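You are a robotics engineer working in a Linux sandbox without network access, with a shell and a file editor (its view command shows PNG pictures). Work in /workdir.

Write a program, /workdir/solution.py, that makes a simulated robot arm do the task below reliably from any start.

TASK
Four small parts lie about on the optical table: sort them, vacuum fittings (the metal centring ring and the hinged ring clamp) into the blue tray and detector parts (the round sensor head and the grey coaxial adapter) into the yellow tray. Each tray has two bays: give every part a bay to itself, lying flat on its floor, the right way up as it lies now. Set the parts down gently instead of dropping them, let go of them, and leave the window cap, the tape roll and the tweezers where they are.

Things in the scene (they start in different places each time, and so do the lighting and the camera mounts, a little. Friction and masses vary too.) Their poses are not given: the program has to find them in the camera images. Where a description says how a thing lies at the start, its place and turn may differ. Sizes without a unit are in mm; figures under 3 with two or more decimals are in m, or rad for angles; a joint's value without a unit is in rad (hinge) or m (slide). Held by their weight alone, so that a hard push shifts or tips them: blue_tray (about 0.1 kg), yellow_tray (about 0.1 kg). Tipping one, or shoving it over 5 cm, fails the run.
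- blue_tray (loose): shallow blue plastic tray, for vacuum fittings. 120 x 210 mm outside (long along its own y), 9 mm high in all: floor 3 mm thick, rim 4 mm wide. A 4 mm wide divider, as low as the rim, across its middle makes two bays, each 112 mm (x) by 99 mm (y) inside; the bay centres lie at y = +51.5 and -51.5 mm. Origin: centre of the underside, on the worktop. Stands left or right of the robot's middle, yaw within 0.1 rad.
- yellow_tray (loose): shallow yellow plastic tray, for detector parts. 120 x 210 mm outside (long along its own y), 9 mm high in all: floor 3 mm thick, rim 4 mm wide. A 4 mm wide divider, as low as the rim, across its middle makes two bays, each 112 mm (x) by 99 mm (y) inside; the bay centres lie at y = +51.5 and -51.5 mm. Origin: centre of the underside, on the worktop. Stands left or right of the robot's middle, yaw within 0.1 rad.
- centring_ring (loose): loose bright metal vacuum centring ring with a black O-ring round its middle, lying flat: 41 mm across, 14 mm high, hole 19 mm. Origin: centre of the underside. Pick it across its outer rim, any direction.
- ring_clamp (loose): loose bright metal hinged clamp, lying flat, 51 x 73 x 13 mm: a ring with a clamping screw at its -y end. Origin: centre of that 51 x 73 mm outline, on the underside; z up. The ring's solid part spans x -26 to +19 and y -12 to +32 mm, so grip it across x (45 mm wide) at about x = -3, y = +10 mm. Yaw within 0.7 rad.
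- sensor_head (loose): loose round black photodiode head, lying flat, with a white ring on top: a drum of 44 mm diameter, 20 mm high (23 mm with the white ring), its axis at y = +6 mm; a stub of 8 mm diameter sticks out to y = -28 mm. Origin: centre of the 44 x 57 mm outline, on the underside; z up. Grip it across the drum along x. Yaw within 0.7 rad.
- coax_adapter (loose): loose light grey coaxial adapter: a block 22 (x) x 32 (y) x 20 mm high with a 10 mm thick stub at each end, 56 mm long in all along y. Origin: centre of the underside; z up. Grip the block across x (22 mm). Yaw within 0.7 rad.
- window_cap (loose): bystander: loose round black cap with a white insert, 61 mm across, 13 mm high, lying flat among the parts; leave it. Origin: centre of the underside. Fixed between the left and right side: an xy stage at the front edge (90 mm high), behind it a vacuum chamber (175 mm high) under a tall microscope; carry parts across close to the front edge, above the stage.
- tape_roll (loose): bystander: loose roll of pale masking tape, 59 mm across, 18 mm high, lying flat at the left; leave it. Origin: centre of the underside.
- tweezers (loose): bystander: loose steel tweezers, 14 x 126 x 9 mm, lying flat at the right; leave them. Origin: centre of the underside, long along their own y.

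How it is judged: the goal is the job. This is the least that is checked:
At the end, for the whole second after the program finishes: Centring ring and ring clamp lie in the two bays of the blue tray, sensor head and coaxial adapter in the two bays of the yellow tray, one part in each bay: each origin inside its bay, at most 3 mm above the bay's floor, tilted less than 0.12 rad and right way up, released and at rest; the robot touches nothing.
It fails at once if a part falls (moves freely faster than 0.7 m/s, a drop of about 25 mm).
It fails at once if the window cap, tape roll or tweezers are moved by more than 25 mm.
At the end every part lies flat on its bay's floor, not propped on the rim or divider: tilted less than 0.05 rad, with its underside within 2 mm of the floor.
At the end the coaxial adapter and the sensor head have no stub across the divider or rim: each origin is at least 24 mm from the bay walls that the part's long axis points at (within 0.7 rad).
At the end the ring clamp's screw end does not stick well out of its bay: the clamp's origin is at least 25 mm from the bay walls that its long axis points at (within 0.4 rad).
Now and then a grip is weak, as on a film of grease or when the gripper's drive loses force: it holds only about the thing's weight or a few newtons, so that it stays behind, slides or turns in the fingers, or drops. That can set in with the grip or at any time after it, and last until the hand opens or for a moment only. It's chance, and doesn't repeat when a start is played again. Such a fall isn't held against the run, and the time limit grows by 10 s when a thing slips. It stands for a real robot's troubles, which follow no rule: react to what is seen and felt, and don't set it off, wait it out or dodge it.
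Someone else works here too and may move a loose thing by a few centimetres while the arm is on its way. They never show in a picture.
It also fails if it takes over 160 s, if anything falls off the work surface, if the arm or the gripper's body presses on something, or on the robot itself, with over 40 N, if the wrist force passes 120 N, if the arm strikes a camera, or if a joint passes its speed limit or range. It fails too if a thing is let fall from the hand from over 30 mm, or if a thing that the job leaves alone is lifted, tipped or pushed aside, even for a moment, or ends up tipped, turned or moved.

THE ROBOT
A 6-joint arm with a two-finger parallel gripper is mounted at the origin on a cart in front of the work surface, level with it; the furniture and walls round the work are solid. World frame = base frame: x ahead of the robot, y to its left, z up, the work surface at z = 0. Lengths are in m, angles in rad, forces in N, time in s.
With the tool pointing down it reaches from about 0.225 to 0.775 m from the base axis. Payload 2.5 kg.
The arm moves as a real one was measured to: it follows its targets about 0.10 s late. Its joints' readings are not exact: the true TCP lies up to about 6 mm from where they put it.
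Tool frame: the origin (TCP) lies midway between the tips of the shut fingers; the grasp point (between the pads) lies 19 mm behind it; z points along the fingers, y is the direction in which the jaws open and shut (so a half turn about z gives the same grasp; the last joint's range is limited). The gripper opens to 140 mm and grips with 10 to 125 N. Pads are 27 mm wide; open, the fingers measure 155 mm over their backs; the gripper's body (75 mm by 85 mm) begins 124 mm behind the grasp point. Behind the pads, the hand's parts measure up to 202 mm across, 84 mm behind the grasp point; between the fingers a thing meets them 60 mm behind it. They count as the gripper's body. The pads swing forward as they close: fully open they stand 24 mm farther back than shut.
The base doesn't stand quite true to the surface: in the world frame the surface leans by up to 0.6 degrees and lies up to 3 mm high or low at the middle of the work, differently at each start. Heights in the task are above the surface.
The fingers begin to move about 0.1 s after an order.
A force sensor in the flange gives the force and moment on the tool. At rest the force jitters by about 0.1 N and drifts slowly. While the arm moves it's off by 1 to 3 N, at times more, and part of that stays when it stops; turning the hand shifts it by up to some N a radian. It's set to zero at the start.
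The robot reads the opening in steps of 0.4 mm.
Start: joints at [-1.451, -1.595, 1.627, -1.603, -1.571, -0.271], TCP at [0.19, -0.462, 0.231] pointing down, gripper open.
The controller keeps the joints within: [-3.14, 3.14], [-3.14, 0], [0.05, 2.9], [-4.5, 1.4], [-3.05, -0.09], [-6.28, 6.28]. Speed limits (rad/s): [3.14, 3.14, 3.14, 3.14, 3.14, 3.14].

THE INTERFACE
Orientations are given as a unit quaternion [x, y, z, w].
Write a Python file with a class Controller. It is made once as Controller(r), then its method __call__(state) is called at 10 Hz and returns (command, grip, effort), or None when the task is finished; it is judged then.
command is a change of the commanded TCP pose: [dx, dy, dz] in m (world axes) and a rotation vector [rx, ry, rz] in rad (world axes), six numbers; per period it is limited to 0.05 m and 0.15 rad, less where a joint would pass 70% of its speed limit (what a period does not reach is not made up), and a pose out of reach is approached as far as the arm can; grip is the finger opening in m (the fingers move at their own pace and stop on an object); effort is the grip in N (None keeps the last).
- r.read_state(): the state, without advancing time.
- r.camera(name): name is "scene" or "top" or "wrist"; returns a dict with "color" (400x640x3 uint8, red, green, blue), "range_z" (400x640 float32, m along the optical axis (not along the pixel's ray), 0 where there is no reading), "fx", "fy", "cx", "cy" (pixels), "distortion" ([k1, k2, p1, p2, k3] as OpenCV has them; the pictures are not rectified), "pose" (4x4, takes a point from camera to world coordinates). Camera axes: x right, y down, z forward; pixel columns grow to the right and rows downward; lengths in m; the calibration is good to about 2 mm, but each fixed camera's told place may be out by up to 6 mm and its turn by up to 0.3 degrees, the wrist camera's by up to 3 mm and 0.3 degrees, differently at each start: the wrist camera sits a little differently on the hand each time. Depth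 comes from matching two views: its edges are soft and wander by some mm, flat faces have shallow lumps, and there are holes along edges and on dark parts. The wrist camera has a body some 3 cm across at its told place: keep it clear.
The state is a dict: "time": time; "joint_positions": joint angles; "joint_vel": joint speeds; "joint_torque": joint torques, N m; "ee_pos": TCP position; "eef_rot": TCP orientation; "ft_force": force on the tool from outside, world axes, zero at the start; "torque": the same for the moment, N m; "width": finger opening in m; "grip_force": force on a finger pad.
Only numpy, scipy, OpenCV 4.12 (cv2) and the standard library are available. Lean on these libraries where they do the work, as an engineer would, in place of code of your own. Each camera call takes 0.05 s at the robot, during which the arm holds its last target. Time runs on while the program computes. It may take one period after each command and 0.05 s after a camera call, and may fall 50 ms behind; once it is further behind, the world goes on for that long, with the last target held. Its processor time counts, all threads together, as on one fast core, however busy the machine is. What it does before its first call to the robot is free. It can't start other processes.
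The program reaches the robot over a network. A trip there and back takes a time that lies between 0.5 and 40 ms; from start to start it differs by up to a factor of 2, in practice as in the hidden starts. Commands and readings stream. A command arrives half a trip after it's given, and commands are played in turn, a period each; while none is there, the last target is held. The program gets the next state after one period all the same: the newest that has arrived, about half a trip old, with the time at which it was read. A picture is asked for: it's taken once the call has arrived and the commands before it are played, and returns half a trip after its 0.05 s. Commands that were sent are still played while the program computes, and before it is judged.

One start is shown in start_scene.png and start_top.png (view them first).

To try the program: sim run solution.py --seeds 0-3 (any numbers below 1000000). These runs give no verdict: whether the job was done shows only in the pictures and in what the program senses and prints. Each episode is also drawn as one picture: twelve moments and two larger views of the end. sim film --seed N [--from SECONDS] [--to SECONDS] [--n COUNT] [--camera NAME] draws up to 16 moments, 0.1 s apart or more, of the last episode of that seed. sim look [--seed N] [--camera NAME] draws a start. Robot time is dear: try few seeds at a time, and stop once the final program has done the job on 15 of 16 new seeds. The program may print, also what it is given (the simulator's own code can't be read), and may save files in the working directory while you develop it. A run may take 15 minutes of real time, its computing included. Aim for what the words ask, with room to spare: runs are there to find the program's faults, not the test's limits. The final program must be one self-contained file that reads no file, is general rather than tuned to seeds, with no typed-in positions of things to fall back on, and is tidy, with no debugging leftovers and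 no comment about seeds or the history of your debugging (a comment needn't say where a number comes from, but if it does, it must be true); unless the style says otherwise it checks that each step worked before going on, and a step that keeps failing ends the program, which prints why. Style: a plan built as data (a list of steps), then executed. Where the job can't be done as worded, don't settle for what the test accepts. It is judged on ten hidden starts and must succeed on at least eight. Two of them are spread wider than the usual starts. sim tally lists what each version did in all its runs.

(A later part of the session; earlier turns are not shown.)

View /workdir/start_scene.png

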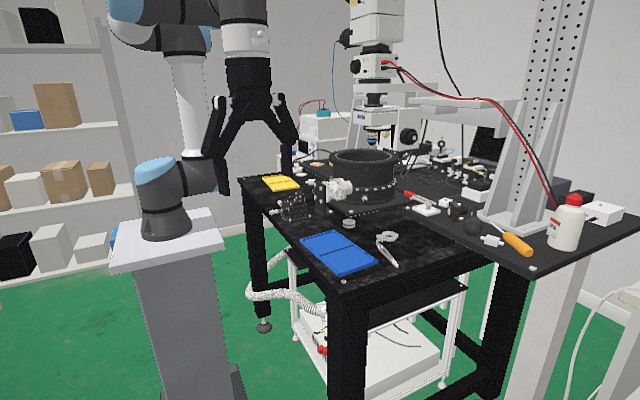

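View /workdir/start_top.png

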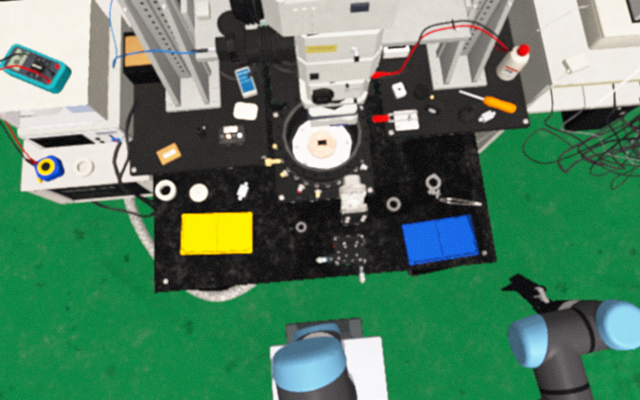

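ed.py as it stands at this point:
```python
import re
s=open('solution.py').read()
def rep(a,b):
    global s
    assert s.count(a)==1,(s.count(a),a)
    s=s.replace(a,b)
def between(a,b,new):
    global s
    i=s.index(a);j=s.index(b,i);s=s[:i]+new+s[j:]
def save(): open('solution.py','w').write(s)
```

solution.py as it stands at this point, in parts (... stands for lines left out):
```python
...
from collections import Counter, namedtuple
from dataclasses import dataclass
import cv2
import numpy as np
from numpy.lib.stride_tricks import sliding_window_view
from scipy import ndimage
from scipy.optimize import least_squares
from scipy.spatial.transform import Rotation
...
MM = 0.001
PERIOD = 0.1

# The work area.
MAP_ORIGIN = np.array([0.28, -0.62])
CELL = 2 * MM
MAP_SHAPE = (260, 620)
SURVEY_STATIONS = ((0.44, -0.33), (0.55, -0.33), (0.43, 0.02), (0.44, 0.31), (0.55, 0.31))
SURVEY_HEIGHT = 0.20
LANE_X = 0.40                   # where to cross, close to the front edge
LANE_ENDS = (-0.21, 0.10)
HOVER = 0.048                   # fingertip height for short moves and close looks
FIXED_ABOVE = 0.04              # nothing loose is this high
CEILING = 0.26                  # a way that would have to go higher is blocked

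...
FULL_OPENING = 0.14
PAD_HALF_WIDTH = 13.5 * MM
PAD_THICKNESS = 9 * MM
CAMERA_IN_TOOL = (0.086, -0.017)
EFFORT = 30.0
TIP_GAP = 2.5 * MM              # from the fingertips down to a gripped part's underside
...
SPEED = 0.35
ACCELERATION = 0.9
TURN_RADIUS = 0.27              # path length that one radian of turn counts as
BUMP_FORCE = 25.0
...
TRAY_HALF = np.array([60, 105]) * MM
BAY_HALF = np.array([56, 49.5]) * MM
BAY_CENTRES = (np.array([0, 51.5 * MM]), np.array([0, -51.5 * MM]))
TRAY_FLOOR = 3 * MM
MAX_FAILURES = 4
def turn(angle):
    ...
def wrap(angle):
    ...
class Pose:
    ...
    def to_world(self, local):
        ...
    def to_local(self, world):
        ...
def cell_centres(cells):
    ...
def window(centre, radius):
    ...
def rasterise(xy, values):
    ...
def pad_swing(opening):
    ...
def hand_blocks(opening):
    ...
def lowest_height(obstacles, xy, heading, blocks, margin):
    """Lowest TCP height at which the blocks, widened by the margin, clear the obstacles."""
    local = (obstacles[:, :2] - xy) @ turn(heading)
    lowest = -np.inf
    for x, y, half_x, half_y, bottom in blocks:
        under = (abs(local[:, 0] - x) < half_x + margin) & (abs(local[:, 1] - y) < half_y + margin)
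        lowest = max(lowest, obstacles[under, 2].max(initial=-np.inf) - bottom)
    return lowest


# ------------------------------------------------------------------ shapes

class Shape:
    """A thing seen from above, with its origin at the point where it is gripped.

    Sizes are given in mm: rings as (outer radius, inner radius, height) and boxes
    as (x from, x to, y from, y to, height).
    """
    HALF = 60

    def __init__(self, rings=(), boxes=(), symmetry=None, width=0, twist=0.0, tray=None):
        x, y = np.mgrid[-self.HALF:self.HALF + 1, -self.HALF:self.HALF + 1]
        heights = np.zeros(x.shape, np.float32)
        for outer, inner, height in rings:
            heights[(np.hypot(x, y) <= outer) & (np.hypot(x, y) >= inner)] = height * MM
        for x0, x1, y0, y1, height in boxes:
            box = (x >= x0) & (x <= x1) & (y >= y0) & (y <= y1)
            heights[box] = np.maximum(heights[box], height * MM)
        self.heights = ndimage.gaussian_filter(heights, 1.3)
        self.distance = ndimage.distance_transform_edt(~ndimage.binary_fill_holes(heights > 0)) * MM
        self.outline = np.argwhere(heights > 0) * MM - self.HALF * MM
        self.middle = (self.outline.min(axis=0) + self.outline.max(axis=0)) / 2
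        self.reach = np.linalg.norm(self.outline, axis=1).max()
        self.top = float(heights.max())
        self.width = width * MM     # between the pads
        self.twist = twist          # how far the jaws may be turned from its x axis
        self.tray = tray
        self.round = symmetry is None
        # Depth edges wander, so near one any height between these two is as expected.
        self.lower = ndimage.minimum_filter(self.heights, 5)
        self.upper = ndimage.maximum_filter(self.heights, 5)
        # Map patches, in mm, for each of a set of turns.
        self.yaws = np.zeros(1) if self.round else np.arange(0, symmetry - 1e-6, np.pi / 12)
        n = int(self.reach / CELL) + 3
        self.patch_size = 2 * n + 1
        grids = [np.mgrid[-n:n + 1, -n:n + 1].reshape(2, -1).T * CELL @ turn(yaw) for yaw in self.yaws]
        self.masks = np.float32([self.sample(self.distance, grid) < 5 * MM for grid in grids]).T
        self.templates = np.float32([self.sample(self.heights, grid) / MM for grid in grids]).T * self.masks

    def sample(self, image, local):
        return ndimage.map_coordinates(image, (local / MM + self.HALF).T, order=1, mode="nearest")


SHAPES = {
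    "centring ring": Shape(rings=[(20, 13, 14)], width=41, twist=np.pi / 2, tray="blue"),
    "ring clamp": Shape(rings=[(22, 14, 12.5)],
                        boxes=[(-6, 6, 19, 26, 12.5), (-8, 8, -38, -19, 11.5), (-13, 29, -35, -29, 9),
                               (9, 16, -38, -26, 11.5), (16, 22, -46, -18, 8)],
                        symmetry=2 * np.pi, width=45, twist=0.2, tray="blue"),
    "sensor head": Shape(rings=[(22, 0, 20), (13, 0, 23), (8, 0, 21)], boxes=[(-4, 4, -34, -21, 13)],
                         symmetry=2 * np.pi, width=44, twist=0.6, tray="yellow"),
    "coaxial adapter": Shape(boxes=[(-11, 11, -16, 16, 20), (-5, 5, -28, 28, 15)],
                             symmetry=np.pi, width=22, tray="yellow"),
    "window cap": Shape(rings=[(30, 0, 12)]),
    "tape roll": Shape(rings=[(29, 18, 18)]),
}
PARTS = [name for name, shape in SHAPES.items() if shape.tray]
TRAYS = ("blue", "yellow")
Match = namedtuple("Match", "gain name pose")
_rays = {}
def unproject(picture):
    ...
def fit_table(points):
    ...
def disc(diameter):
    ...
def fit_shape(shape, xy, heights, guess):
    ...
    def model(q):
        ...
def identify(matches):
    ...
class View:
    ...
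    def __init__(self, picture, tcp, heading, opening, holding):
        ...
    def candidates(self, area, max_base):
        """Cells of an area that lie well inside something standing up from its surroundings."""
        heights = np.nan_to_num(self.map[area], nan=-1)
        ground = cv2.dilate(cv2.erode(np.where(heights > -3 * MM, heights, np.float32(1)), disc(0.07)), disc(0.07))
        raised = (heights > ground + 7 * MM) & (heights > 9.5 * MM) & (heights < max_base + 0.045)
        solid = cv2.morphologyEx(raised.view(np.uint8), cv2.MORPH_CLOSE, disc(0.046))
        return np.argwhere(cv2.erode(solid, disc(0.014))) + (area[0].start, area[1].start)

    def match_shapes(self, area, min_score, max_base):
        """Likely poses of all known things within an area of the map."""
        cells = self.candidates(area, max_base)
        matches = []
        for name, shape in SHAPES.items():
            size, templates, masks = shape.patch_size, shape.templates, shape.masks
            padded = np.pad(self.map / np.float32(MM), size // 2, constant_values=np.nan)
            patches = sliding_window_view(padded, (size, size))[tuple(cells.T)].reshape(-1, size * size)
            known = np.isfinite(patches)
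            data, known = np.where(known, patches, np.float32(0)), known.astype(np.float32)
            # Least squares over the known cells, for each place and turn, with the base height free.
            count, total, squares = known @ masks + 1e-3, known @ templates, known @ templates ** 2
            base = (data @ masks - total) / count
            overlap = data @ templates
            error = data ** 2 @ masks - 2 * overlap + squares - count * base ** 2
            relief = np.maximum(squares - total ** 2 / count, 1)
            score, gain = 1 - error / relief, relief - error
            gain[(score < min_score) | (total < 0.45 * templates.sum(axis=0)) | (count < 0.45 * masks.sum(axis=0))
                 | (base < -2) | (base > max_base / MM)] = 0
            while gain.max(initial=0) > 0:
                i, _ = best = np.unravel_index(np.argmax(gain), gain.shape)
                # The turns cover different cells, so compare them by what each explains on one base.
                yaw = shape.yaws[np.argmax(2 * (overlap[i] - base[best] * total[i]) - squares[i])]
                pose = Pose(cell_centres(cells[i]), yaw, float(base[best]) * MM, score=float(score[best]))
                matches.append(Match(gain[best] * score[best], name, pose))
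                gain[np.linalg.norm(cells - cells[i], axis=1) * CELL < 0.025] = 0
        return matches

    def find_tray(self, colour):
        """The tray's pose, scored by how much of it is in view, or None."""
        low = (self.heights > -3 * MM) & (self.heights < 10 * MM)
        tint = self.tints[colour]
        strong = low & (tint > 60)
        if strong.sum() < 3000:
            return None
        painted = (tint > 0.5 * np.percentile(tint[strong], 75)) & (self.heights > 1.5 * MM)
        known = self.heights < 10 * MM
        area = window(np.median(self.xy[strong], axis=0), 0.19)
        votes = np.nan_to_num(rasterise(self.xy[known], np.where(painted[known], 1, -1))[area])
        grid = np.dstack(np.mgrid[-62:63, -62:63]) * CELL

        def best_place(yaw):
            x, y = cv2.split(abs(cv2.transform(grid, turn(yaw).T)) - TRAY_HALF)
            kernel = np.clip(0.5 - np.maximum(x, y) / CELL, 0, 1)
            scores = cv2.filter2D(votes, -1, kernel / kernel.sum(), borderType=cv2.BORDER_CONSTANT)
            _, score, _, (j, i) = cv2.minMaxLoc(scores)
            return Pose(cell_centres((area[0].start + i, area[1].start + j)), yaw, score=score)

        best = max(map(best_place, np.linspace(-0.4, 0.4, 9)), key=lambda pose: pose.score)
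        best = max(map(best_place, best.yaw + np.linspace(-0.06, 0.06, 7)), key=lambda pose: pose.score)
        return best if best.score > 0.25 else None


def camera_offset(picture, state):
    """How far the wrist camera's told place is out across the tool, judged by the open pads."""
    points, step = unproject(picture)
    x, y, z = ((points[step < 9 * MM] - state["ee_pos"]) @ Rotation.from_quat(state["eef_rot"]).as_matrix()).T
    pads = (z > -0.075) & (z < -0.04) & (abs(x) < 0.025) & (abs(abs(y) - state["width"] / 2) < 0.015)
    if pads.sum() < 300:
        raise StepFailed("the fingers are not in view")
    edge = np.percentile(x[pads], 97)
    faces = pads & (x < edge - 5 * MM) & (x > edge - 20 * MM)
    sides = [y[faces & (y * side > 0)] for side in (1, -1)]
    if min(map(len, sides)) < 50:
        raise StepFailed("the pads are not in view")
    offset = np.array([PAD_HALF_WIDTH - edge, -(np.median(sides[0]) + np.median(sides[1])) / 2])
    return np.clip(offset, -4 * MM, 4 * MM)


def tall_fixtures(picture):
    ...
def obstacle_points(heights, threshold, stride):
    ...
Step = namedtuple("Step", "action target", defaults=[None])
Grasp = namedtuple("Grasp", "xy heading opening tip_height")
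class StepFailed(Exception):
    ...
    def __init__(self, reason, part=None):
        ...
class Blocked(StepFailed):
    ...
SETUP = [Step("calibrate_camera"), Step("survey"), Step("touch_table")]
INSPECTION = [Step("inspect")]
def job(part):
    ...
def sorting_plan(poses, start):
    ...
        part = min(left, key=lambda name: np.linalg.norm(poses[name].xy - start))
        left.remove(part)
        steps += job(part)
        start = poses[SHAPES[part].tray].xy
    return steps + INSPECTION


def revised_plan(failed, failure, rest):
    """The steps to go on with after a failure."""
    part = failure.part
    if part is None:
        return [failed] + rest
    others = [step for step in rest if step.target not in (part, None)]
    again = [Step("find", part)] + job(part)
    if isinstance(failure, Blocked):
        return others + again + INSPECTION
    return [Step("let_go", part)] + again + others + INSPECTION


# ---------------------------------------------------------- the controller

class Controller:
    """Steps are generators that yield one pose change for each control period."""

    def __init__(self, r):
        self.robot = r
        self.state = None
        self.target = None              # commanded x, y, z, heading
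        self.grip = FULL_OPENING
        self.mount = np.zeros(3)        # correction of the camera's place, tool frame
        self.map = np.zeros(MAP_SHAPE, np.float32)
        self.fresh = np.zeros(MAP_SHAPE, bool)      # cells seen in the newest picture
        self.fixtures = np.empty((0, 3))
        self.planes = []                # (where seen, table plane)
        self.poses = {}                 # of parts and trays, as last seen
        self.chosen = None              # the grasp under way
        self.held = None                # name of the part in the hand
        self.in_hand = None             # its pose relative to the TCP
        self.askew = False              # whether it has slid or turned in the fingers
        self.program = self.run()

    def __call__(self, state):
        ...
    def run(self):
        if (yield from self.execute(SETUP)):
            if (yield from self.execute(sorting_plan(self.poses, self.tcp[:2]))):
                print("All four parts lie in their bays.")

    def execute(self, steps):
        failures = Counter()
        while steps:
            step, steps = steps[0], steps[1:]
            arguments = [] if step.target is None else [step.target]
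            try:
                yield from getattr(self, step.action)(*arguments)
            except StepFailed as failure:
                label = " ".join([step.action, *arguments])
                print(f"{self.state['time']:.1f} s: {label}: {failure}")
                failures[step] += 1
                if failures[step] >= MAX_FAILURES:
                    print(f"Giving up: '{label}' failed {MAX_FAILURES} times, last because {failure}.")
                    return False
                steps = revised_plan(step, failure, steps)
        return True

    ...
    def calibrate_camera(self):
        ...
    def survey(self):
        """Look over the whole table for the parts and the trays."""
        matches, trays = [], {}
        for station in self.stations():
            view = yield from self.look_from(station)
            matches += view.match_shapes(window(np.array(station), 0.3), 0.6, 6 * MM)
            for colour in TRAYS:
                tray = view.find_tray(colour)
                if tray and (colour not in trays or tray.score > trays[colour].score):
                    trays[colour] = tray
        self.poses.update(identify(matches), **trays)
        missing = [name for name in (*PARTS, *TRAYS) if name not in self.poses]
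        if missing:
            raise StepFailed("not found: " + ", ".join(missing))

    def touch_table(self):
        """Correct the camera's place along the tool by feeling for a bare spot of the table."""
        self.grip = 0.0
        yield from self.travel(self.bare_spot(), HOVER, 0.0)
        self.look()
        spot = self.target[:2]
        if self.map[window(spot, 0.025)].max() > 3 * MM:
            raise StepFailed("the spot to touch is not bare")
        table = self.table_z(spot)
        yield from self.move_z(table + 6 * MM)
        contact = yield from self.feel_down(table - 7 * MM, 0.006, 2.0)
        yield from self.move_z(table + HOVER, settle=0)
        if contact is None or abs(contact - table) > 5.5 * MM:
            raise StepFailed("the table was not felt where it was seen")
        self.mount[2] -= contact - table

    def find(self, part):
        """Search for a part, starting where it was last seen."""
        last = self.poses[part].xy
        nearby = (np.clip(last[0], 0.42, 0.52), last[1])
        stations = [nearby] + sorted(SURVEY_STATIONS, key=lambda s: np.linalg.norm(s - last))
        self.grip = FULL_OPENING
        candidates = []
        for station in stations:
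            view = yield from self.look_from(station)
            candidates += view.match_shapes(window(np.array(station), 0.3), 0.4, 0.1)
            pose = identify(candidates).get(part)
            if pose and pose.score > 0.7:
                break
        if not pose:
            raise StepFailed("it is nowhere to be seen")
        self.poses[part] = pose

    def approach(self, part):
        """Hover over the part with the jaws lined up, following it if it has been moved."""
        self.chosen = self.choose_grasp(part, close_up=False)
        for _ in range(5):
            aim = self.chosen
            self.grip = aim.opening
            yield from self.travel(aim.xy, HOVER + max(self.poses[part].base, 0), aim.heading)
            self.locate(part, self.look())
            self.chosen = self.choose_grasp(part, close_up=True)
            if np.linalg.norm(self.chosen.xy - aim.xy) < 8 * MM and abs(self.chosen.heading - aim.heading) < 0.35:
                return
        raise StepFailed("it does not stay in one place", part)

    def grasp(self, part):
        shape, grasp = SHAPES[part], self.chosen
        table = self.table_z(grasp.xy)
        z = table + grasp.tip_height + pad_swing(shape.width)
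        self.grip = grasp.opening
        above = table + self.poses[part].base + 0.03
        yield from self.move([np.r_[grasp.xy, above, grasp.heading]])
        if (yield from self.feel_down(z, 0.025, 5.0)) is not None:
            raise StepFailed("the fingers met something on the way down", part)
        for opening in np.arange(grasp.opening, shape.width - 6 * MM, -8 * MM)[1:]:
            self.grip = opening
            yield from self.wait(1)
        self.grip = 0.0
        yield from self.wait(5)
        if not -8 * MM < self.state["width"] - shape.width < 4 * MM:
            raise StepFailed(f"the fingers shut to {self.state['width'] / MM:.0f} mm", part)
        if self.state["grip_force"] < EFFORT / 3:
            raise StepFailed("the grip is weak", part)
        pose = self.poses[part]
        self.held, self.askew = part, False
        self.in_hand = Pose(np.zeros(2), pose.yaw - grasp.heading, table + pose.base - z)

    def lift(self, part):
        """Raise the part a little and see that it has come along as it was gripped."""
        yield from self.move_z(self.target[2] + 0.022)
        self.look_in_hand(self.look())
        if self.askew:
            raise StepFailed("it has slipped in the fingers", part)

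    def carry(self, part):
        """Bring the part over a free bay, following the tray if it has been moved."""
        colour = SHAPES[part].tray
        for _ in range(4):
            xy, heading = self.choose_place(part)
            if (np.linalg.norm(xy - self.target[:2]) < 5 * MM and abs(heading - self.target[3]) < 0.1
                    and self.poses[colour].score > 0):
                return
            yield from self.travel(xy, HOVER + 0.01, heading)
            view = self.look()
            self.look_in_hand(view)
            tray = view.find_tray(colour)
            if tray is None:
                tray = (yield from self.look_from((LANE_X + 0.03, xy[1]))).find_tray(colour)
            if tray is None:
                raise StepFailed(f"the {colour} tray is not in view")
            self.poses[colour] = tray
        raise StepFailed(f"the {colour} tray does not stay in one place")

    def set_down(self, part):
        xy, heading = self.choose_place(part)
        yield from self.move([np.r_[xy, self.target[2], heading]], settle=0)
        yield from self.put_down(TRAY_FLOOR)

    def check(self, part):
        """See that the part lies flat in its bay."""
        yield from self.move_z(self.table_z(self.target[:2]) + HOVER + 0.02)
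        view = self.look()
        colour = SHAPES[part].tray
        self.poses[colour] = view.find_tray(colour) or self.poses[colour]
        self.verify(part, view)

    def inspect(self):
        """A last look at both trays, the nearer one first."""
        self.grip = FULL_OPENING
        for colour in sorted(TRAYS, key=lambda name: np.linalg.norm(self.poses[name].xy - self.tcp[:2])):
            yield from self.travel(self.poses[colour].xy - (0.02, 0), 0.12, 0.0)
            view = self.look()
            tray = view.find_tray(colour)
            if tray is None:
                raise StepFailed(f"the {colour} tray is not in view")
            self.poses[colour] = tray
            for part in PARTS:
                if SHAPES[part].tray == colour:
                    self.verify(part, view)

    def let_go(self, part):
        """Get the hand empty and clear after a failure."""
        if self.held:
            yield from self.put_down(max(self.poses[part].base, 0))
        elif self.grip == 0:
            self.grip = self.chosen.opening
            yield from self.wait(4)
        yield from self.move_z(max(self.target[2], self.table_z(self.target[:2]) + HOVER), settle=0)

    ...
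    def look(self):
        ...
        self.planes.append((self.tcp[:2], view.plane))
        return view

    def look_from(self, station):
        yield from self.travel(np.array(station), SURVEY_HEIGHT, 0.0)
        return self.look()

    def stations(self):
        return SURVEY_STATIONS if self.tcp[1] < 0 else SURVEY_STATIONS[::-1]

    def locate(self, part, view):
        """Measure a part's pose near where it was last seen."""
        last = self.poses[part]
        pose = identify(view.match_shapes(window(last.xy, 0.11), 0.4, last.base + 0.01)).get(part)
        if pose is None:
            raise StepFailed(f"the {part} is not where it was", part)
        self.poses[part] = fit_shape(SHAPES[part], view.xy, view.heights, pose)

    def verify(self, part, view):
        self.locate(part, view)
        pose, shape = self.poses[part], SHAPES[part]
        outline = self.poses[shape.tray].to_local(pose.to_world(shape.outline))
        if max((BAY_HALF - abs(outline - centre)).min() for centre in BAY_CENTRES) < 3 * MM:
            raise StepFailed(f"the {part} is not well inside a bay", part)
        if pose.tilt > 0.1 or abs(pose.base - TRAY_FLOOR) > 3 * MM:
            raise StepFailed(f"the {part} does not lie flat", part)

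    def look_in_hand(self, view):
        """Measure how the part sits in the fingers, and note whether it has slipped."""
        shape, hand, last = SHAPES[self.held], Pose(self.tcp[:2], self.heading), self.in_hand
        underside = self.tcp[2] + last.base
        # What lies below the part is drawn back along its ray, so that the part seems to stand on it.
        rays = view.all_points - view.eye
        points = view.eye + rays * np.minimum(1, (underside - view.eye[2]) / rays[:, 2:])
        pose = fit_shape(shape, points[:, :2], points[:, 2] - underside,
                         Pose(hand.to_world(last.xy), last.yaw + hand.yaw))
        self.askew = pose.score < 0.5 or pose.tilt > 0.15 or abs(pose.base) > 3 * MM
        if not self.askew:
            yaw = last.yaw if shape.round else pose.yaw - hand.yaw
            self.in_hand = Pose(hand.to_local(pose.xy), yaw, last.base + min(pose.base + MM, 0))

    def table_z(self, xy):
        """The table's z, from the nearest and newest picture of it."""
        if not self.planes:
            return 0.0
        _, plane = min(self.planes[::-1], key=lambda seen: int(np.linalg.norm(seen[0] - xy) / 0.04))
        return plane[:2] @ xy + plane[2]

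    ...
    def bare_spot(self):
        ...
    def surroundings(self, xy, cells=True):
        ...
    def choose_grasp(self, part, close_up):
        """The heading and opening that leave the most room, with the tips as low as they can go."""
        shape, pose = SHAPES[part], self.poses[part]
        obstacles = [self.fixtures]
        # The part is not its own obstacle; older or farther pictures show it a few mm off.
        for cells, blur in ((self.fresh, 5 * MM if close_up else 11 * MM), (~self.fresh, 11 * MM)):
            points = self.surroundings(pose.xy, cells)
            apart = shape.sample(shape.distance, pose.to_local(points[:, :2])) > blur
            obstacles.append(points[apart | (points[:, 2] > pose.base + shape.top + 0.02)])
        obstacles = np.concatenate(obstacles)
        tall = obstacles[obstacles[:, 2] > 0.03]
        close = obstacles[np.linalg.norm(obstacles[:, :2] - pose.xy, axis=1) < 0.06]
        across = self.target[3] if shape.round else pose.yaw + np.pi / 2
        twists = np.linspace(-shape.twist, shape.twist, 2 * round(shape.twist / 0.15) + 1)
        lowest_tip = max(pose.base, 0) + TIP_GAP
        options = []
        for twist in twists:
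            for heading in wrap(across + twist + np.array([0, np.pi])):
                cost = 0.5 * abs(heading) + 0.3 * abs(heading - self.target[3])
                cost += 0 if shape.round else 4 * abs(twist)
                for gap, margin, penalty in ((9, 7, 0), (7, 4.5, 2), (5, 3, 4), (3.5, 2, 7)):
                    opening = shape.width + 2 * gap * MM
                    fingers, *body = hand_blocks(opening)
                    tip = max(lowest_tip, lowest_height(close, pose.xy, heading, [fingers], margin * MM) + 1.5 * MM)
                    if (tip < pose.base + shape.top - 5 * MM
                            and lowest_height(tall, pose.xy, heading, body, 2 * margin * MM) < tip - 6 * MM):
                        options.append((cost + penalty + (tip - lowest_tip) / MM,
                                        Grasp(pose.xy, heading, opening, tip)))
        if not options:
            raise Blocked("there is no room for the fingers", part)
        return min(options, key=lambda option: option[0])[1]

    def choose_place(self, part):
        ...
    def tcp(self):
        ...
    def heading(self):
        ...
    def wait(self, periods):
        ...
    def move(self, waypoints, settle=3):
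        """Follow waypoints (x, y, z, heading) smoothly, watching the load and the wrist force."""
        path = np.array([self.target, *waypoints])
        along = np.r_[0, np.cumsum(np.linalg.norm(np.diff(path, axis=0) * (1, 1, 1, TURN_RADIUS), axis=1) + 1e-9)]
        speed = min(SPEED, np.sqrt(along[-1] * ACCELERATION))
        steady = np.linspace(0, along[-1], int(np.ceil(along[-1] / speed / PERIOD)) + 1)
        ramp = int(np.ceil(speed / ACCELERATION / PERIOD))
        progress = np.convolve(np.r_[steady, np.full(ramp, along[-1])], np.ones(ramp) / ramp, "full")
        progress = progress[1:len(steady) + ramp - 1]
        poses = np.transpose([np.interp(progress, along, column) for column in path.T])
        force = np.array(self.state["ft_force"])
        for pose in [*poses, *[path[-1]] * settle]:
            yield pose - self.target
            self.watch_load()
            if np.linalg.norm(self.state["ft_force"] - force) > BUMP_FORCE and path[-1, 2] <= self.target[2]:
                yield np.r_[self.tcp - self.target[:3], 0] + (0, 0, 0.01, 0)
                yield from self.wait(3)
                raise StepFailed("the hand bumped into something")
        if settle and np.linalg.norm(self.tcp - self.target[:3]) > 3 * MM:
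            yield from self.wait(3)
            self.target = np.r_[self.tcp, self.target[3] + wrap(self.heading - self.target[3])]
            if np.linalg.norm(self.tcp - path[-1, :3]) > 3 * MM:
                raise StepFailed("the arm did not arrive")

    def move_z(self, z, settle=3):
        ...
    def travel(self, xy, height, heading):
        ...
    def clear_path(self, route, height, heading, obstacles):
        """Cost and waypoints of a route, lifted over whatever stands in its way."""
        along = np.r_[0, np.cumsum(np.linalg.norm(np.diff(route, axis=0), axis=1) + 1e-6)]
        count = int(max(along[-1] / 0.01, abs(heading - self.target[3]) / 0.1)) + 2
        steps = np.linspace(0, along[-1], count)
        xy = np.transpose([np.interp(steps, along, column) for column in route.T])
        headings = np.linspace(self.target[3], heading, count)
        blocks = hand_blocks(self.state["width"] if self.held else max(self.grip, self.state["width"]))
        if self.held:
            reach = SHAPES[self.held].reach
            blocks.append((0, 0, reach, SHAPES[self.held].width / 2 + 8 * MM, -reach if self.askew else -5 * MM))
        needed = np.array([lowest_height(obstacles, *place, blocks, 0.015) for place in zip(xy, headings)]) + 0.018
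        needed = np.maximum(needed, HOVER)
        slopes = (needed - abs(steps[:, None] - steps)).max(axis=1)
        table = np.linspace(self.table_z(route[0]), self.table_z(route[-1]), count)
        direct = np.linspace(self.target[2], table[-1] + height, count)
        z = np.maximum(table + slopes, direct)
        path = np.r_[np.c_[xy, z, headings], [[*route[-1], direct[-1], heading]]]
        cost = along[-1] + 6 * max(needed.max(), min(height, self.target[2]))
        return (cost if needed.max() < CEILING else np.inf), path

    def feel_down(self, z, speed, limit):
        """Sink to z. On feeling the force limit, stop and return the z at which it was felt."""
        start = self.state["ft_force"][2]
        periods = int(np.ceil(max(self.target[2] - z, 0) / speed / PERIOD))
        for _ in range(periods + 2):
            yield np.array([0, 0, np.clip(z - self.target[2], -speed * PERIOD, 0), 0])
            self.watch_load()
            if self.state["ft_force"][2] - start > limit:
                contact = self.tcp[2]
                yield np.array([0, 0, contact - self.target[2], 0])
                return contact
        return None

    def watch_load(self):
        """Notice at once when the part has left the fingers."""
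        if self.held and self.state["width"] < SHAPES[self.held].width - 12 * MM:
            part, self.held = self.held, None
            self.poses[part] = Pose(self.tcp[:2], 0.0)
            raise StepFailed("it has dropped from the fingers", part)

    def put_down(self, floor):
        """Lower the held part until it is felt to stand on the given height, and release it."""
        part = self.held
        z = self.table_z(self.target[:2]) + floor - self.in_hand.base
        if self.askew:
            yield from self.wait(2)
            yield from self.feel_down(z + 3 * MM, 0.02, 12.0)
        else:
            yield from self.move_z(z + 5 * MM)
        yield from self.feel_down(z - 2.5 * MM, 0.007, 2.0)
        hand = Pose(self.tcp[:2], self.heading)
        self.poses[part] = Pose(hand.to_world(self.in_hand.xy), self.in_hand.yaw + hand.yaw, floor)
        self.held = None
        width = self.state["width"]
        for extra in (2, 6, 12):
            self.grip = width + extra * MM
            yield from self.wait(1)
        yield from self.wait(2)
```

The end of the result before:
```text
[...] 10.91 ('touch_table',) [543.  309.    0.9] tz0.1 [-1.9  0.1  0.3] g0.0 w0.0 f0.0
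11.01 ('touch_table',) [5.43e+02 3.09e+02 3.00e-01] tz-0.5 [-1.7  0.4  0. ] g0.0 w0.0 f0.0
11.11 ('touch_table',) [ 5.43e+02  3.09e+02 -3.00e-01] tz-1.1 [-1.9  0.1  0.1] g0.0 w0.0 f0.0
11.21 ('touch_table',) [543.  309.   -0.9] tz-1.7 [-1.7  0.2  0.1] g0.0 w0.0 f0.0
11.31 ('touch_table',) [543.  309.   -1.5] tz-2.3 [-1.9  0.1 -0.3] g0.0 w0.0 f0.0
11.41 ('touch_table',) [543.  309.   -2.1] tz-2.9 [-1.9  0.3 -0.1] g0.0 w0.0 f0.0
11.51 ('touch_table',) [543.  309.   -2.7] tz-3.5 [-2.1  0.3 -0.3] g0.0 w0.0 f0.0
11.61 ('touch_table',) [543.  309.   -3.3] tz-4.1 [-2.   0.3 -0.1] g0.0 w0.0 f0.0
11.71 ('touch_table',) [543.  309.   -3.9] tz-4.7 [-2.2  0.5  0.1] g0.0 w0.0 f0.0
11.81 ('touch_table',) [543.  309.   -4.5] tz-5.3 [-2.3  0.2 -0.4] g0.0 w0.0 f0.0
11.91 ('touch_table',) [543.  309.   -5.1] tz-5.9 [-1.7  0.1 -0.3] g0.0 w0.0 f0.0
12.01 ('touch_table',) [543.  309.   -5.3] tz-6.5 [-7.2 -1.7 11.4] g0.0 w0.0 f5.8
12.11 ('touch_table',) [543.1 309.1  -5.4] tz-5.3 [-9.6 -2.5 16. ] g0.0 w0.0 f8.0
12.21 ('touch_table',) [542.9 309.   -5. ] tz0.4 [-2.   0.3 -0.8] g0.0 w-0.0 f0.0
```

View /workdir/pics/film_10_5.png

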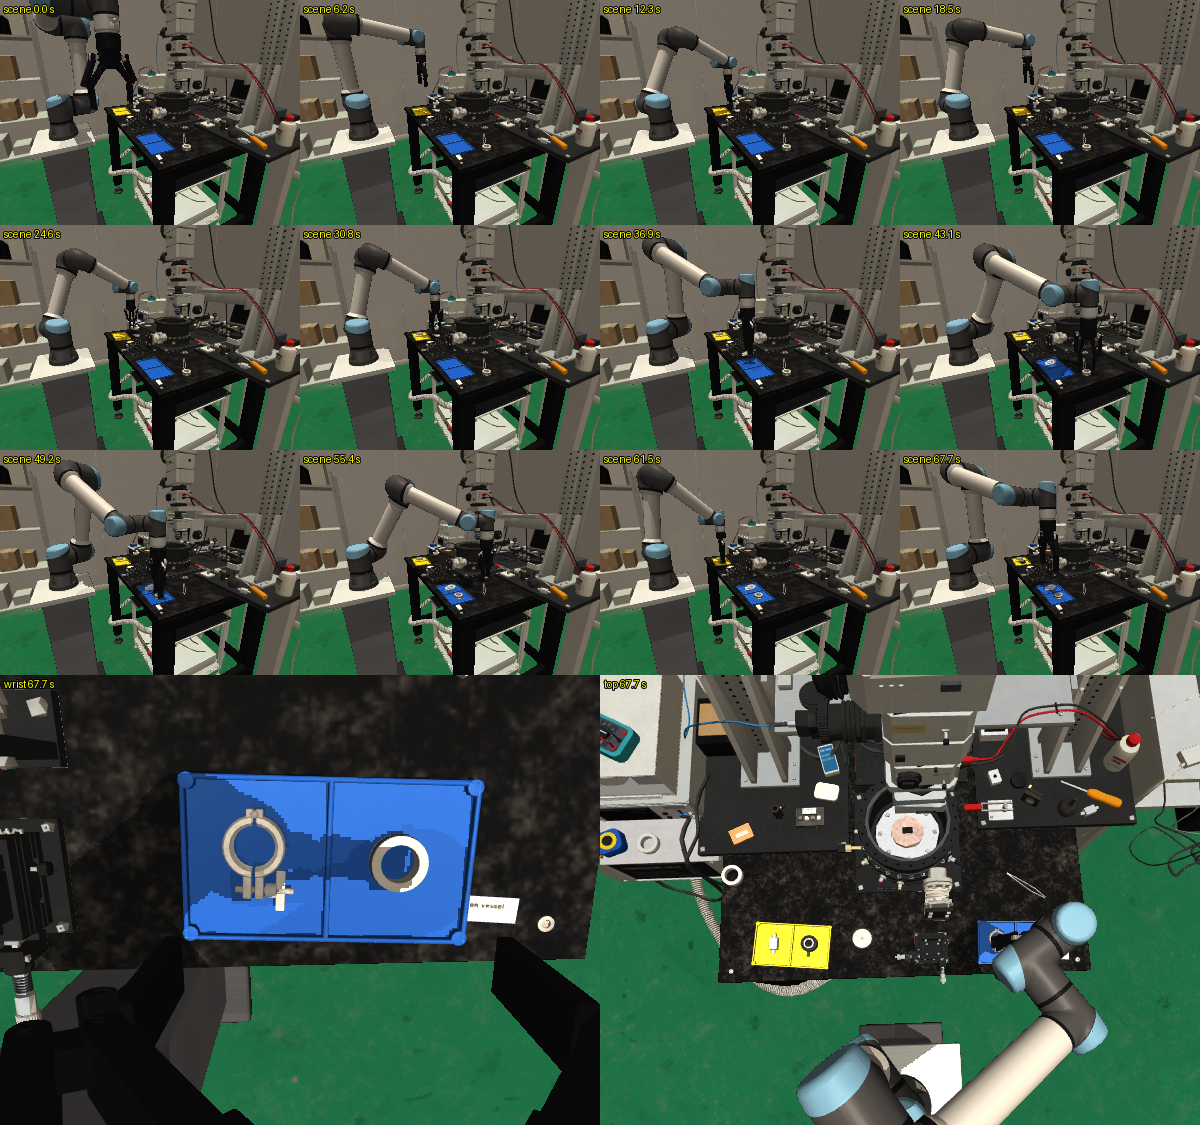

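```bash
cd /workdir; cat > e5.py <<'E'
from ed import *
rep("SURVEY_HEIGHT = 0.20","SPARE_STATIONS = ((0.38, 0.40), (0.38, 0.15), (0.38, -0.18), (0.38, -0.40))\nSURVEY_HEIGHT = 0.20")
# twist ranges
rep("width=0, twist=0.0, tray=None","width=0, twist=(0, 0), tray=None")
rep("# how far the jaws may be turned from its x axis","# the range over which the jaws may be turned from its x axis")
rep("twist=np.pi / 2,","twist=(-1.5, 1.5),");rep("twist=0.2,","twist=(0, 0.6),");rep("twist=0.6,","twist=(-0.6, 0.6),")
rep("        twists = np.linspace(-shape.twist, shape.twist, 2 * round(shape.twist / 0.15) + 1)\n","")
rep("for twist in twists:","for twist in np.arange(shape.twist[0], shape.twist[1] + 0.01, 0.15):")
rep("cost += 0 if shape.round else 4 * abs(twist)","cost += 0 if shape.round else 6 * abs(twist)")
rep("tip < pose.base + shape.top - 5 * MM","tip < pose.base + shape.top - 3.5 * MM")
rep("np.clip(offset, -4 * MM, 4 * MM)","np.clip(offset, -5 * MM, 5 * MM)")
# recognition: refine every candidate
rep("def match_shapes(self, area, min_score, max_base):\n        \"\"\"Likely poses of all known things within an area of the map.\"\"\"\n        cells = self.candidates(area, max_base)",
    "def match_shapes(self, centre, radius, max_base):\n        \"\"\"Likely poses of all known things near a place, standing no higher than max_base.\"\"\"\n        cells = self.candidates(window(centre, radius), max_base)")
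rep("(score < min_score)","(score < 0.4)")
rep('''                pose = Pose(cell_centres(cells[i]), yaw, float(base[best]) * MM, score=float(score[best]))
                matches.append(Match(gain[best] * score[best], name, pose))
''','''                guess = Pose(cell_centres(cells[i]), yaw, float(base[best]) * MM)
                pose = fit_shape(shape, self.xy, self.heights, guess)
                if pose.score > 0.6 and pose.base > -4 * MM:
                    matches.append(Match(gain[best] * score[best] * pose.score, name, pose))
''')
rep('''        low = (self.heights > -3 * MM) & (self.heights < 10 * MM)
        tint = self.tints[colour]
        strong = low & (tint > 60)
''','''        tint = self.tints[colour]
        known = self.heights < 10 * MM
        strong = known & (self.heights > 1.5 * MM) & (tint > 40)
''')
rep('''        known = self.heights < 10 * MM
        area =''','''        area =''')
between("def revised_plan","# ---------------------------------------------------------- the controller",'''def revised_plan(failed, failure, rest, holding):
    """The steps to go on with after a failure."""
    if holding and failed.action == "set_down":
        return [Step("carry", failed.target), failed] + rest
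    part = failure.part or (None if holding else failed.target)
    if part is None:
        return [failed] + rest
    others = [step for step in rest if step.target not in (part, None)]
    again = [Step("find", part)] + job(part)
    if isinstance(failure, Blocked):
        return others + again + INSPECTION
    return [Step("let_go", part)] + again + others + INSPECTION


''')
rep("revised_plan(step, failure, steps)","revised_plan(step, failure, steps, self.held is not None)")
rep('''                print("All four parts lie in their bays.")
''','''                print("All four parts lie in their bays.")
                for part in sorted(self.fallen):
                    print(f"The {part} fell on the way; which side of it is up has not been checked.")
''')
rep("        self.program = self.run()","        self.fallen = set()\n        self.program = self.run()")
rep("            self.poses[part] = Pose(self.tcp[:2], 0.0)\n","            self.poses[part] = Pose(self.tcp[:2], 0.0)\n            self.fallen.add(part)\n")
between("        matches, trays = [], {}","    def touch_table",'''        matches, trays = [], {}
        for count, station in enumerate(SURVEY_STATIONS + SPARE_STATIONS, 1):
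            view = yield from self.look_from(station)
            matches += view.match_shapes(np.array(station), 0.3, 6 * MM)
            for colour in TRAYS:
                tray = view.find_tray(colour)
                if tray and (colour not in trays or tray.score > trays[colour].score):
                    trays[colour] = tray
            self.poses = {**identify(matches), **trays}
            missing = [name for name in (*PARTS, *TRAYS) if name not in self.poses]
            if not missing and count >= len(SURVEY_STATIONS):
                return
        raise StepFailed("not found: " + ", ".join(missing))

''')
between("        last = self.poses[part].xy\n        nearby","    def approach",'''        last = self.poses[part].xy
        stations = sorted(SURVEY_STATIONS + SPARE_STATIONS, key=lambda station: np.linalg.norm(station - last))
        self.grip = FULL_OPENING
        matches = []
        for station in [(np.clip(last[0], 0.42, 0.48), last[1]), *stations]:
            view = yield from self.look_from(station)
            matches += view.match_shapes(np.array(station), 0.3, 0.1)
            pose = identify(matches).get(part)
            if pose and pose.score > 0.8:
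                break
        if pose is None:
            raise StepFailed("it is not seen lying flat anywhere")
        self.poses[part] = pose

''')
between("    def stations(self)","    def locate","")
between("        pose = identify(view.match_shapes(window(last.xy","    def verify",'''        pose = identify(view.match_shapes(last.xy, 0.11, last.base + 0.01)).get(part)
        if pose is None:
            raise StepFailed(f"the {part} is not where it was", part)
        self.poses[part] = pose

''')
rep("self.feel_down(z, 0.025, 5.0)","self.feel_down(z, 0.02, 4.0)")
rep('''    def grasp(self, part):
''','''    def grasp(self, part):
        """Feel the way down beside the part and shut the fingers on it."""
''')
rep('''        if self.state["grip_force"] < EFFORT / 3:
            raise StepFailed("the grip is weak", part)
''','''        self.require_firm_grip(part)
''')
rep('''        self.look_in_hand(self.look())
        if self.askew:
            raise StepFailed("it has slipped in the fingers", part)
''','''        gripped = self.in_hand
        self.look_in_hand(self.look())
        if (self.askew or gripped.base - self.in_hand.base > 2 * MM
                or np.linalg.norm(self.in_hand.xy) > 7 * MM):
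            raise StepFailed("it has slipped in the fingers", part)
        self.require_firm_grip(part)
''')
between("        for _ in range(4):\n            xy, heading = self.choose_place","    def check(",'''        xy, heading = self.choose_place(part)
        for _ in range(4):
            yield from self.travel(xy, HOVER + 0.01, heading)
            view = self.look()
            self.look_in_hand(view)
            tray = view.find_tray(colour)
            if tray is None:
                tray = (yield from self.look_from((LANE_X + 0.03, xy[1]))).find_tray(colour)
            if tray is None:
                raise StepFailed(f"the {colour} tray is not in view")
            self.poses[colour] = tray
            xy, heading = self.choose_place(part)
            if (np.linalg.norm(xy - self.target[:2]) < 6 * MM and abs(heading - self.target[3]) < 0.15
                    and self.target[2] < 2 * HOVER):
                return
        raise StepFailed(f"the {colour} tray does not stay in one place")

    def set_down(self, part):
        """Stand the part on the bay's floor and only then let go."""
        xy, heading = self.choose_place(part)
        yield from self.move([np.r_[xy, self.target[2], heading]], settle=0)
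        gap = yield from self.lower_onto(TRAY_FLOOR)
        if gap > 3 * MM and not self.askew:
            yield from self.move_z(self.target[2] + 0.025)
            raise StepFailed("it touched something above the bay's floor")
        yield from self.release(TRAY_FLOOR)

''')
rep('''            yield from self.put_down(max(self.poses[part].base, 0))
        elif self.grip == 0:''','''            floor = max(self.poses[part].base, 0)
            yield from self.lower_onto(floor)
            yield from self.release(floor)
        elif self.grip == 0 and self.chosen:''')
between("        self.askew = pose.score < 0.5","    def table_z",'''        self.askew = pose.score < 0.7 or pose.tilt > 0.15
        if not self.askew:
            yaw = last.yaw if shape.round else pose.yaw - hand.yaw
            self.in_hand = Pose(hand.to_local(pose.xy), yaw, last.base + min(pose.base + MM, 0))

''')
rep("# whether it has slid or turned in the fingers","# whether it has tipped in the fingers")
rep("and note whether it has slipped.","and note whether it has tipped.")
rep(" > BUMP_FORCE and path[-1, 2] <= self.target[2]:"," > BUMP_FORCE:")
rep("        slopes = (needed - abs(steps[:, None] - steps)).max(axis=1)\n","        slopes = (needed - abs(steps[:, None] - steps)).max(axis=1)\n        slopes = ndimage.uniform_filter1d(ndimage.maximum_filter1d(slopes, 5), 5)\n")
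rep('''                yield np.array([0, 0, contact - self.target[2], 0])
''','''                yield np.array([0, 0, contact - self.target[2], 0])
                yield from self.wait(1)
''')
between("    def put_down(self","        hand = Pose(self.tcp[:2], self.heading)\n        self.poses[part] = Pose(hand.to_world",'''    def require_firm_grip(self, part):
        if self.state["grip_force"] < EFFORT / 3:
            raise StepFailed("the grip is weak", part)

    def lower_onto(self, floor):
        """Lower the held part until it is felt to stand; returns how much too early that was."""
        z = self.table_z(self.target[:2]) + floor - self.in_hand.base
        contact = None
        if self.askew:
            # Enough force is allowed for the floor to turn the part level again.
            yield from self.wait(2)
            contact = yield from self.feel_down(z + 3 * MM, 0.012, 10.0)
        else:
            yield from self.move_z(z + 8 * MM)
        if contact is None:
            yield from self.feel_down(z - 2.5 * MM, 0.006, 2.0)
        return self.tcp[2] - z

    def release(self, floor):
        """Ease the fingers open, noting where the part was left."""
        part = self.held
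''')
save()
E
python3 e5.py; cat > inj.py <<'E'

_D=Controller
class Controller(_D):
    """test only: opens the fingers during a carry"""
    def __call__(s,st):
        o=super().__call__(st)
        if not hasattr(s,'n'): s.n=0;s.done=set();s.t0=None
        if o is None: return o
        if s.cur and s.cur[0]=='carry' and s.held and s.held not in s.done:
            s.t0=s.t0 or st['time']
            k=len(s.done)
            if st['time']-s.t0>(0.5,0.9,0.4,1.1)[k]:
                if s.n==0: print('INJECT',s.held,st['ee_pos'].round(3))
                s.n+=1
                if s.n>=3: s.done.add(s.held);s.n=0;s.t0=None
                return o[0],SHAPES[s.held].width+.006,o[2]
        return o
E
rm d/r_*.pic; cat solution.py devtail.py inj.py > dev.py; time sim run dev.py --seeds 6-7
```

```text
seed 6: ran (85.88 s, 2.09 s of it while the program computed)
  peaks (forces smoothed over 0.04 s; joint_speed as a share of its limit): {'wrist_N': 13.48, 'joint_speed': 0.41}
  printed:
    0.1 calibrate_camera 
    8.0 survey 
       tape roll(0.6294 0.4101) y0.08 b-0.3 t0.005 s1.00
       sensor head(0.6120 -0.3455) y-0.33 b0.0 t0.007 s1.00
       coaxial adapter(0.5362 0.1801) y2.37 b-0.3 t0.035 s1.00
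       ring clamp(0.5567 0.3114) y-2.59 b-1.2 t0.017 s0.98
       window cap(0.5925 -0.2578) y-0.10 b-0.6 t0.007 s0.99
       centring ring(0.4205 0.1360) y-0.05 b-0.7 t0.025 s1.00
       yellow(0.4410 -0.4050) y-0.02 b0.0 t0.000 s1.00
       blue(0.4230 0.3390) y0.00 b0.0 t0.000 s0.99
    12.4 touch_table [-1.8 -0.5  2.8]
    13.9 approach ring clamp (0.5579 0.3093) y-2.62 b-0.8 t0.017 s0.97 h-1.05 o63 tip2.5
    16.8 grasp ring clamp w41.6 f29.9
    17.4 lift ring clamp (0.0002 0.0002) y-1.54 b-4.8 t0.000 s1.00 askew False fit b-0.1 t0.018 s0.98
    INJECT ring clamp [0.537 0.306 0.048]
    18.6 s: carry ring clamp: it has dropped from the fingers
    19.1 let_go ring clamp 
    20.2 find ring clamp (0.5057 0.3060) y-2.03 b-1.4 t0.025 s0.95 in tray [ 82.7 -33. ]
    21.5 approach ring clamp (0.5065 0.3038) y-2.04 b-0.7 t0.010 s0.97 h-0.02 o59 tip2.5
    24.4 grasp ring clamp w41.6 f29.7
    25.0 lift ring clamp (0.0003 0.0003) y-2.03 b-4.8 t0.000 s1.00 askew False fit b-0.2 t0.015 s0.97
    26.3 carry ring clamp (0.0004 0.0003) y-2.02 b-4.8 t0.000 s1.00 askew False fit b-0.2 t0.010 s0.98
    29.6 set_down ring clamp 
    30.4 check ring clamp (0.4328 0.2928) y-1.58 b2.2 t0.020 s0.98 in tray [  9.8 -48.2]
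    31.8 approach coaxial adapter (0.5341 0.1804) y2.38 b-0.1 t0.025 s1.00 h0.81 o40 tip2.5
    34.8 grasp coaxial adapter w20.4 f29.9
    35.4 lift coaxial adapter (-0.0001 0.0000) y1.58 b-2.8 t0.000 s1.00 askew False fit b-0.1 t0.009 s1.00
    INJECT coaxial adapter [0.402 0.079 0.052]
    37.0 s: carry coaxial adapter: it has dropped from the fingers
    37.5 let_go coaxial adapter 
    38.5 find coaxial adapter (0.4285 -0.0086) y1.46 b1.4 t0.041 s0.99 in tray [-20.4 396. ]
    38.5 s: approach coaxial adapter: there is no room for the fingers
    41.0 approach sensor head (0.6129 -0.3483) y-0.35 b-0.1 t0.015 s1.00 h1.23 o62 tip2.5
    44.0 grasp sensor head w42.0 f29.9
    44.6 lift sensor head (-0.0002 0.0005) y-1.54 b-4.0 t0.000 s1.00 askew False fit b-0.3 t0.020 s1.00
    INJECT sensor head [ 0.604 -0.349  0.045]
    45.7 s: carry sensor head: it has dropped from the fingers
    46.2 let_go sensor head 
    47.4 find sensor head (0.5645 -0.3254) y-0.78 b-0.1 t0.002 s1.00 in tray [121.9  82.1]
    50.0 approach sensor head (0.5651 -0.3294) y-0.83 b-0.1 t0.010 s1.00 h0.74 o62 tip2.5
    53.0 grasp sensor head w42.0 f29.8
    53.6 lift sensor head (0.0001 0.0004) y-1.59 b-4.0 t0.000 s1.00 askew False fit b-0.2 t0.027 s1.00
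    55.1 carry sensor head (0.0004 0.0003) y-1.56 b-4.0 t0.000 s1.00 askew False fit b-0.1 t0.026 s1.00
    58.5 set_down sensor head 
    59.3 check sensor head (0.4474 -0.3554) y-1.63 b2.9 t0.007 s1.00 in tray [ 5.4 51.7]
    61.5 approach centring ring (0.4234 0.1348) y-0.22 b0.0 t0.021 s1.00 h-0.03 o59 tip2.5
    64.5 grasp centring ring w37.8 f29.2
    65.0 lift centring ring (0.0001 0.0004) y-0.19 b-3.7 t0.000 s1.00 askew False fit b-0.0 t0.021 s1.00
    INJECT centring ring [0.423 0.336 0.052]
       askew  fit b0.0 t0.000 s0.00
    66.8 s: carry centring ring: it has dropped from the fingers
    67.3 let_go centring ring 
    68.4 find centring ring (0.4343 0.3882) y0.32 b2.5 t0.013 s1.00 in tray [ 9.3 53.2]
    71.2 approach centring ring (0.4355 0.3853) y0.00 b2.9 t0.008 s1.00 h1.35 o55 tip5.6
    74.4 grasp centring ring w37.4 f29.2
    75.0 lift centring ring (0.0002 0.0006) y-1.35 b-3.9 t0.000 s1.00 askew False fit b-0.1 t0.026 s1.00
    76.8 carry centring ring (0.0006 0.0003) y-1.35 b-3.9 t0.000 s1.00 askew False fit b-0.1 t0.023 s1.00
    79.9 set_down centring ring 
    80.7 check centring ring (0.4244 0.3884) y-0.28 b2.9 t0.008 s1.00 in tray [-0.6 51.4]
    82.7 find coaxial adapter (0.4302 -0.0113) y1.46 b1.4 t0.039 s0.99 in tray [-18.8 395.4]
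    82.7 s: approach coaxial adapter: there is no room for the fingers
    83.4 find coaxial adapter (0.4297 -0.0114) y1.42 b1.4 t0.002 s0.99 in tray [-19.2 395.3]
    83.4 s: approach coaxial adapter: there is no room for the fingers
    84.2 find coaxial adapter (0.4299 -0.0114) y1.44 b1.2 t0.012 s0.99 in tray [-19.  395.3]
    84.2 s: approach coaxial adapter: there is no room for the fingers
    Giving up: 'approach coaxial adapter' failed 4 times, last because there is no room for the fingers.
    saved 17145_1512
seed 7: ran (158.37 s, 6.88 s of it while the program computed)
  peaks (forces smoothed over 0.04 s; joint_speed as a share of its limit): {'wrist_N': 15.66, 'joint_speed': 0.38}
  printed:
    0.1 calibrate_camera 
    7.9 survey 
       tape roll(0.6108 0.4274) y0.01 b-0.2 t0.004 s1.00
       sensor head(0.4294 0.0318) y-1.96 b-0.2 t0.021 s1.00
       coaxial adapter(0.6095 0.3195) y0.19 b-0.3 t0.022 s1.00
       window cap(0.6129 0.1893) y0.02 b-0.7 t0.012 s0.99
       ring clamp(0.6274 -0.2998) y-0.12 b-1.3 t0.024 s0.97
       centring ring(0.4542 -0.2124) y-0.42 b-0.5 t0.003 s1.00
       blue(0.4550 -0.3750) y-0.04 b0.0 t0.000 s1.00
       yellow(0.4790 0.2590) y0.08 b0.0 t0.000 s1.00
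    12.5 touch_table [-1.7  1.3  2.5]
    14.3 approach coaxial adapter (0.6116 0.3181) y0.18 b-0.1 t0.007 s1.00 h-1.39 o40 tip2.5
    17.4 grasp coaxial adapter w20.4 f30.8
    18.0 s: lift coaxial adapter: the grip is weak
    21.7 let_go coaxial adapter 
    23.6 find coaxial adapter (0.6096 0.3198) y0.19 b-0.1 t0.033 s1.00 in tray [135.   50.1]
    25.7 approach coaxial adapter (0.6113 0.3182) y0.18 b-0.2 t0.007 s1.00 h-1.40 o40 tip2.5
    28.8 grasp coaxial adapter w20.4 f30.6
    29.4 lift coaxial adapter (0.0007 0.0007) y1.57 b-2.8 t0.000 s1.00 askew False fit b-0.3 t0.012 s1.00
    INJECT coaxial adapter [0.593 0.317 0.048]
    30.5 s: carry coaxial adapter: it has dropped from the fingers
    31.0 let_go coaxial adapter 
    32.2 find coaxial adapter (0.5466 0.2996) y0.10 b1.6 t0.020 s0.99 in tray [70.6 35.1]
    34.3 approach coaxial adapter (0.5487 0.2994) y0.14 b1.7 t0.024 s0.98 h-1.43 o40 tip10.1
    37.1 grasp coaxial adapter w18.1 f31.1
    37.7 lift coaxial adapter (0.0010 0.0004) y1.52 b-8.6 t0.000 s1.00 askew False fit b-0.2 t0.009 s1.00
    39.6 carry coaxial adapter (0.0008 0.0005) y1.51 b-8.6 t0.000 s1.00 askew False fit b-0.1 t0.008 s1.00
    43.0 set_down coaxial adapter 
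    43.8 check coaxial adapter (0.4740 0.3094) y1.69 b4.7 t0.029 s0.99 in tray [-0.8 52.6]
    46.8 approach sensor head (0.4303 0.0314) y-1.97 b-0.1 t0.008 s1.00 h-0.40 o62 tip2.5
    49.7 grasp sensor head w42.0 f29.1
    50.3 lift sensor head (0.0007 0.0007) y-1.57 b-4.0 t0.000 s1.00 askew False fit b-0.2 t0.013 s1.00
    INJECT sensor head [0.475 0.166 0.05 ]
       askew  fit b-21.2 t0.044 s0.11
    51.8 carry sensor head (0.0007 0.0007) y-1.57 b-4.0 t0.000 s1.00 askew True fit b-21.2 t0.044 s0.11
    52.0 s: set_down sensor head: it has dropped from the fingers
    52.5 let_go sensor head 
    53.5 find sensor head (0.4692 0.2229) y-1.46 b3.0 t0.026 s1.00 in tray [-11.5 -37.1]
    54.8 approach sensor head (0.4695 0.2218) y-1.45 b2.9 t0.007 s1.00 h0.12 o62 tip10.5
    57.5 grasp sensor head w41.6 f29.6
    58.1 lift sensor head (0.0010 0.0005) y-1.56 b-9.1 t0.000 s1.00 askew False fit b-0.3 t0.007 s1.00
    59.0 carry sensor head (0.0011 0.0007) y-1.55 b-9.1 t0.000 s1.00 askew False fit b-0.3 t0.005 s1.00
    62.1 set_down sensor head 
    62.9 check sensor head (0.4872 0.2096) y-1.48 b3.0 t0.013 s1.00 in tray [  6. -52.]
    65.3 approach centring ring (0.4567 -0.2136) y-0.25 b0.0 t0.007 s1.00 h0.53 o59 tip2.5
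    68.5 grasp centring ring w37.8 f29.2
    69.1 lift centring ring (0.0005 0.0001) y-0.78 b-3.7 t0.000 s1.00 askew False fit b-0.2 t0.017 s1.00
    INJECT centring ring [ 0.457 -0.226  0.044]
    70.2 s: carry centring ring: it has dropped from the fingers
    70.7 let_go centring ring 
    83.2 s: find centring ring: it is not seen lying flat anywhere
    83.4 let_go centring ring 
    97.3 find centring ring (0.4644 -0.2570) y0.02 b5.3 t0.307 s0.77 in tray [  4.6 118.3]
    100.2 s: approach centring ring: the centring ring is not where it was
    100.3 let_go centring ring 
    113.7 find centring ring (0.4627 -0.2568) y0.02 b5.9 t0.321 s0.77 in tray [  3.  118.4]
    116.5 s: approach centring ring: the centring ring is not where it was
    116.7 let_go centring ring 
    130.0 find centring ring (0.4624 -0.2567) y0.25 b5.8 t0.324 s0.77 in tray [  2.7 118.5]
    132.8 s: approach centring ring: the centring ring is not where it was
    133.0 let_go centring ring 
    146.3 s: find centring ring: it is not seen lying flat anywhere
    146.5 let_go centring ring 
    saved 17145_1511
seed 6 drawn, picture: /workdir/pics/film_12_6.png
seed 7 drawn, picture: /workdir/pics/film_12_7.png
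2 run

real	7m7.877s
user	0m0.061s
sys	0m0.013s
```

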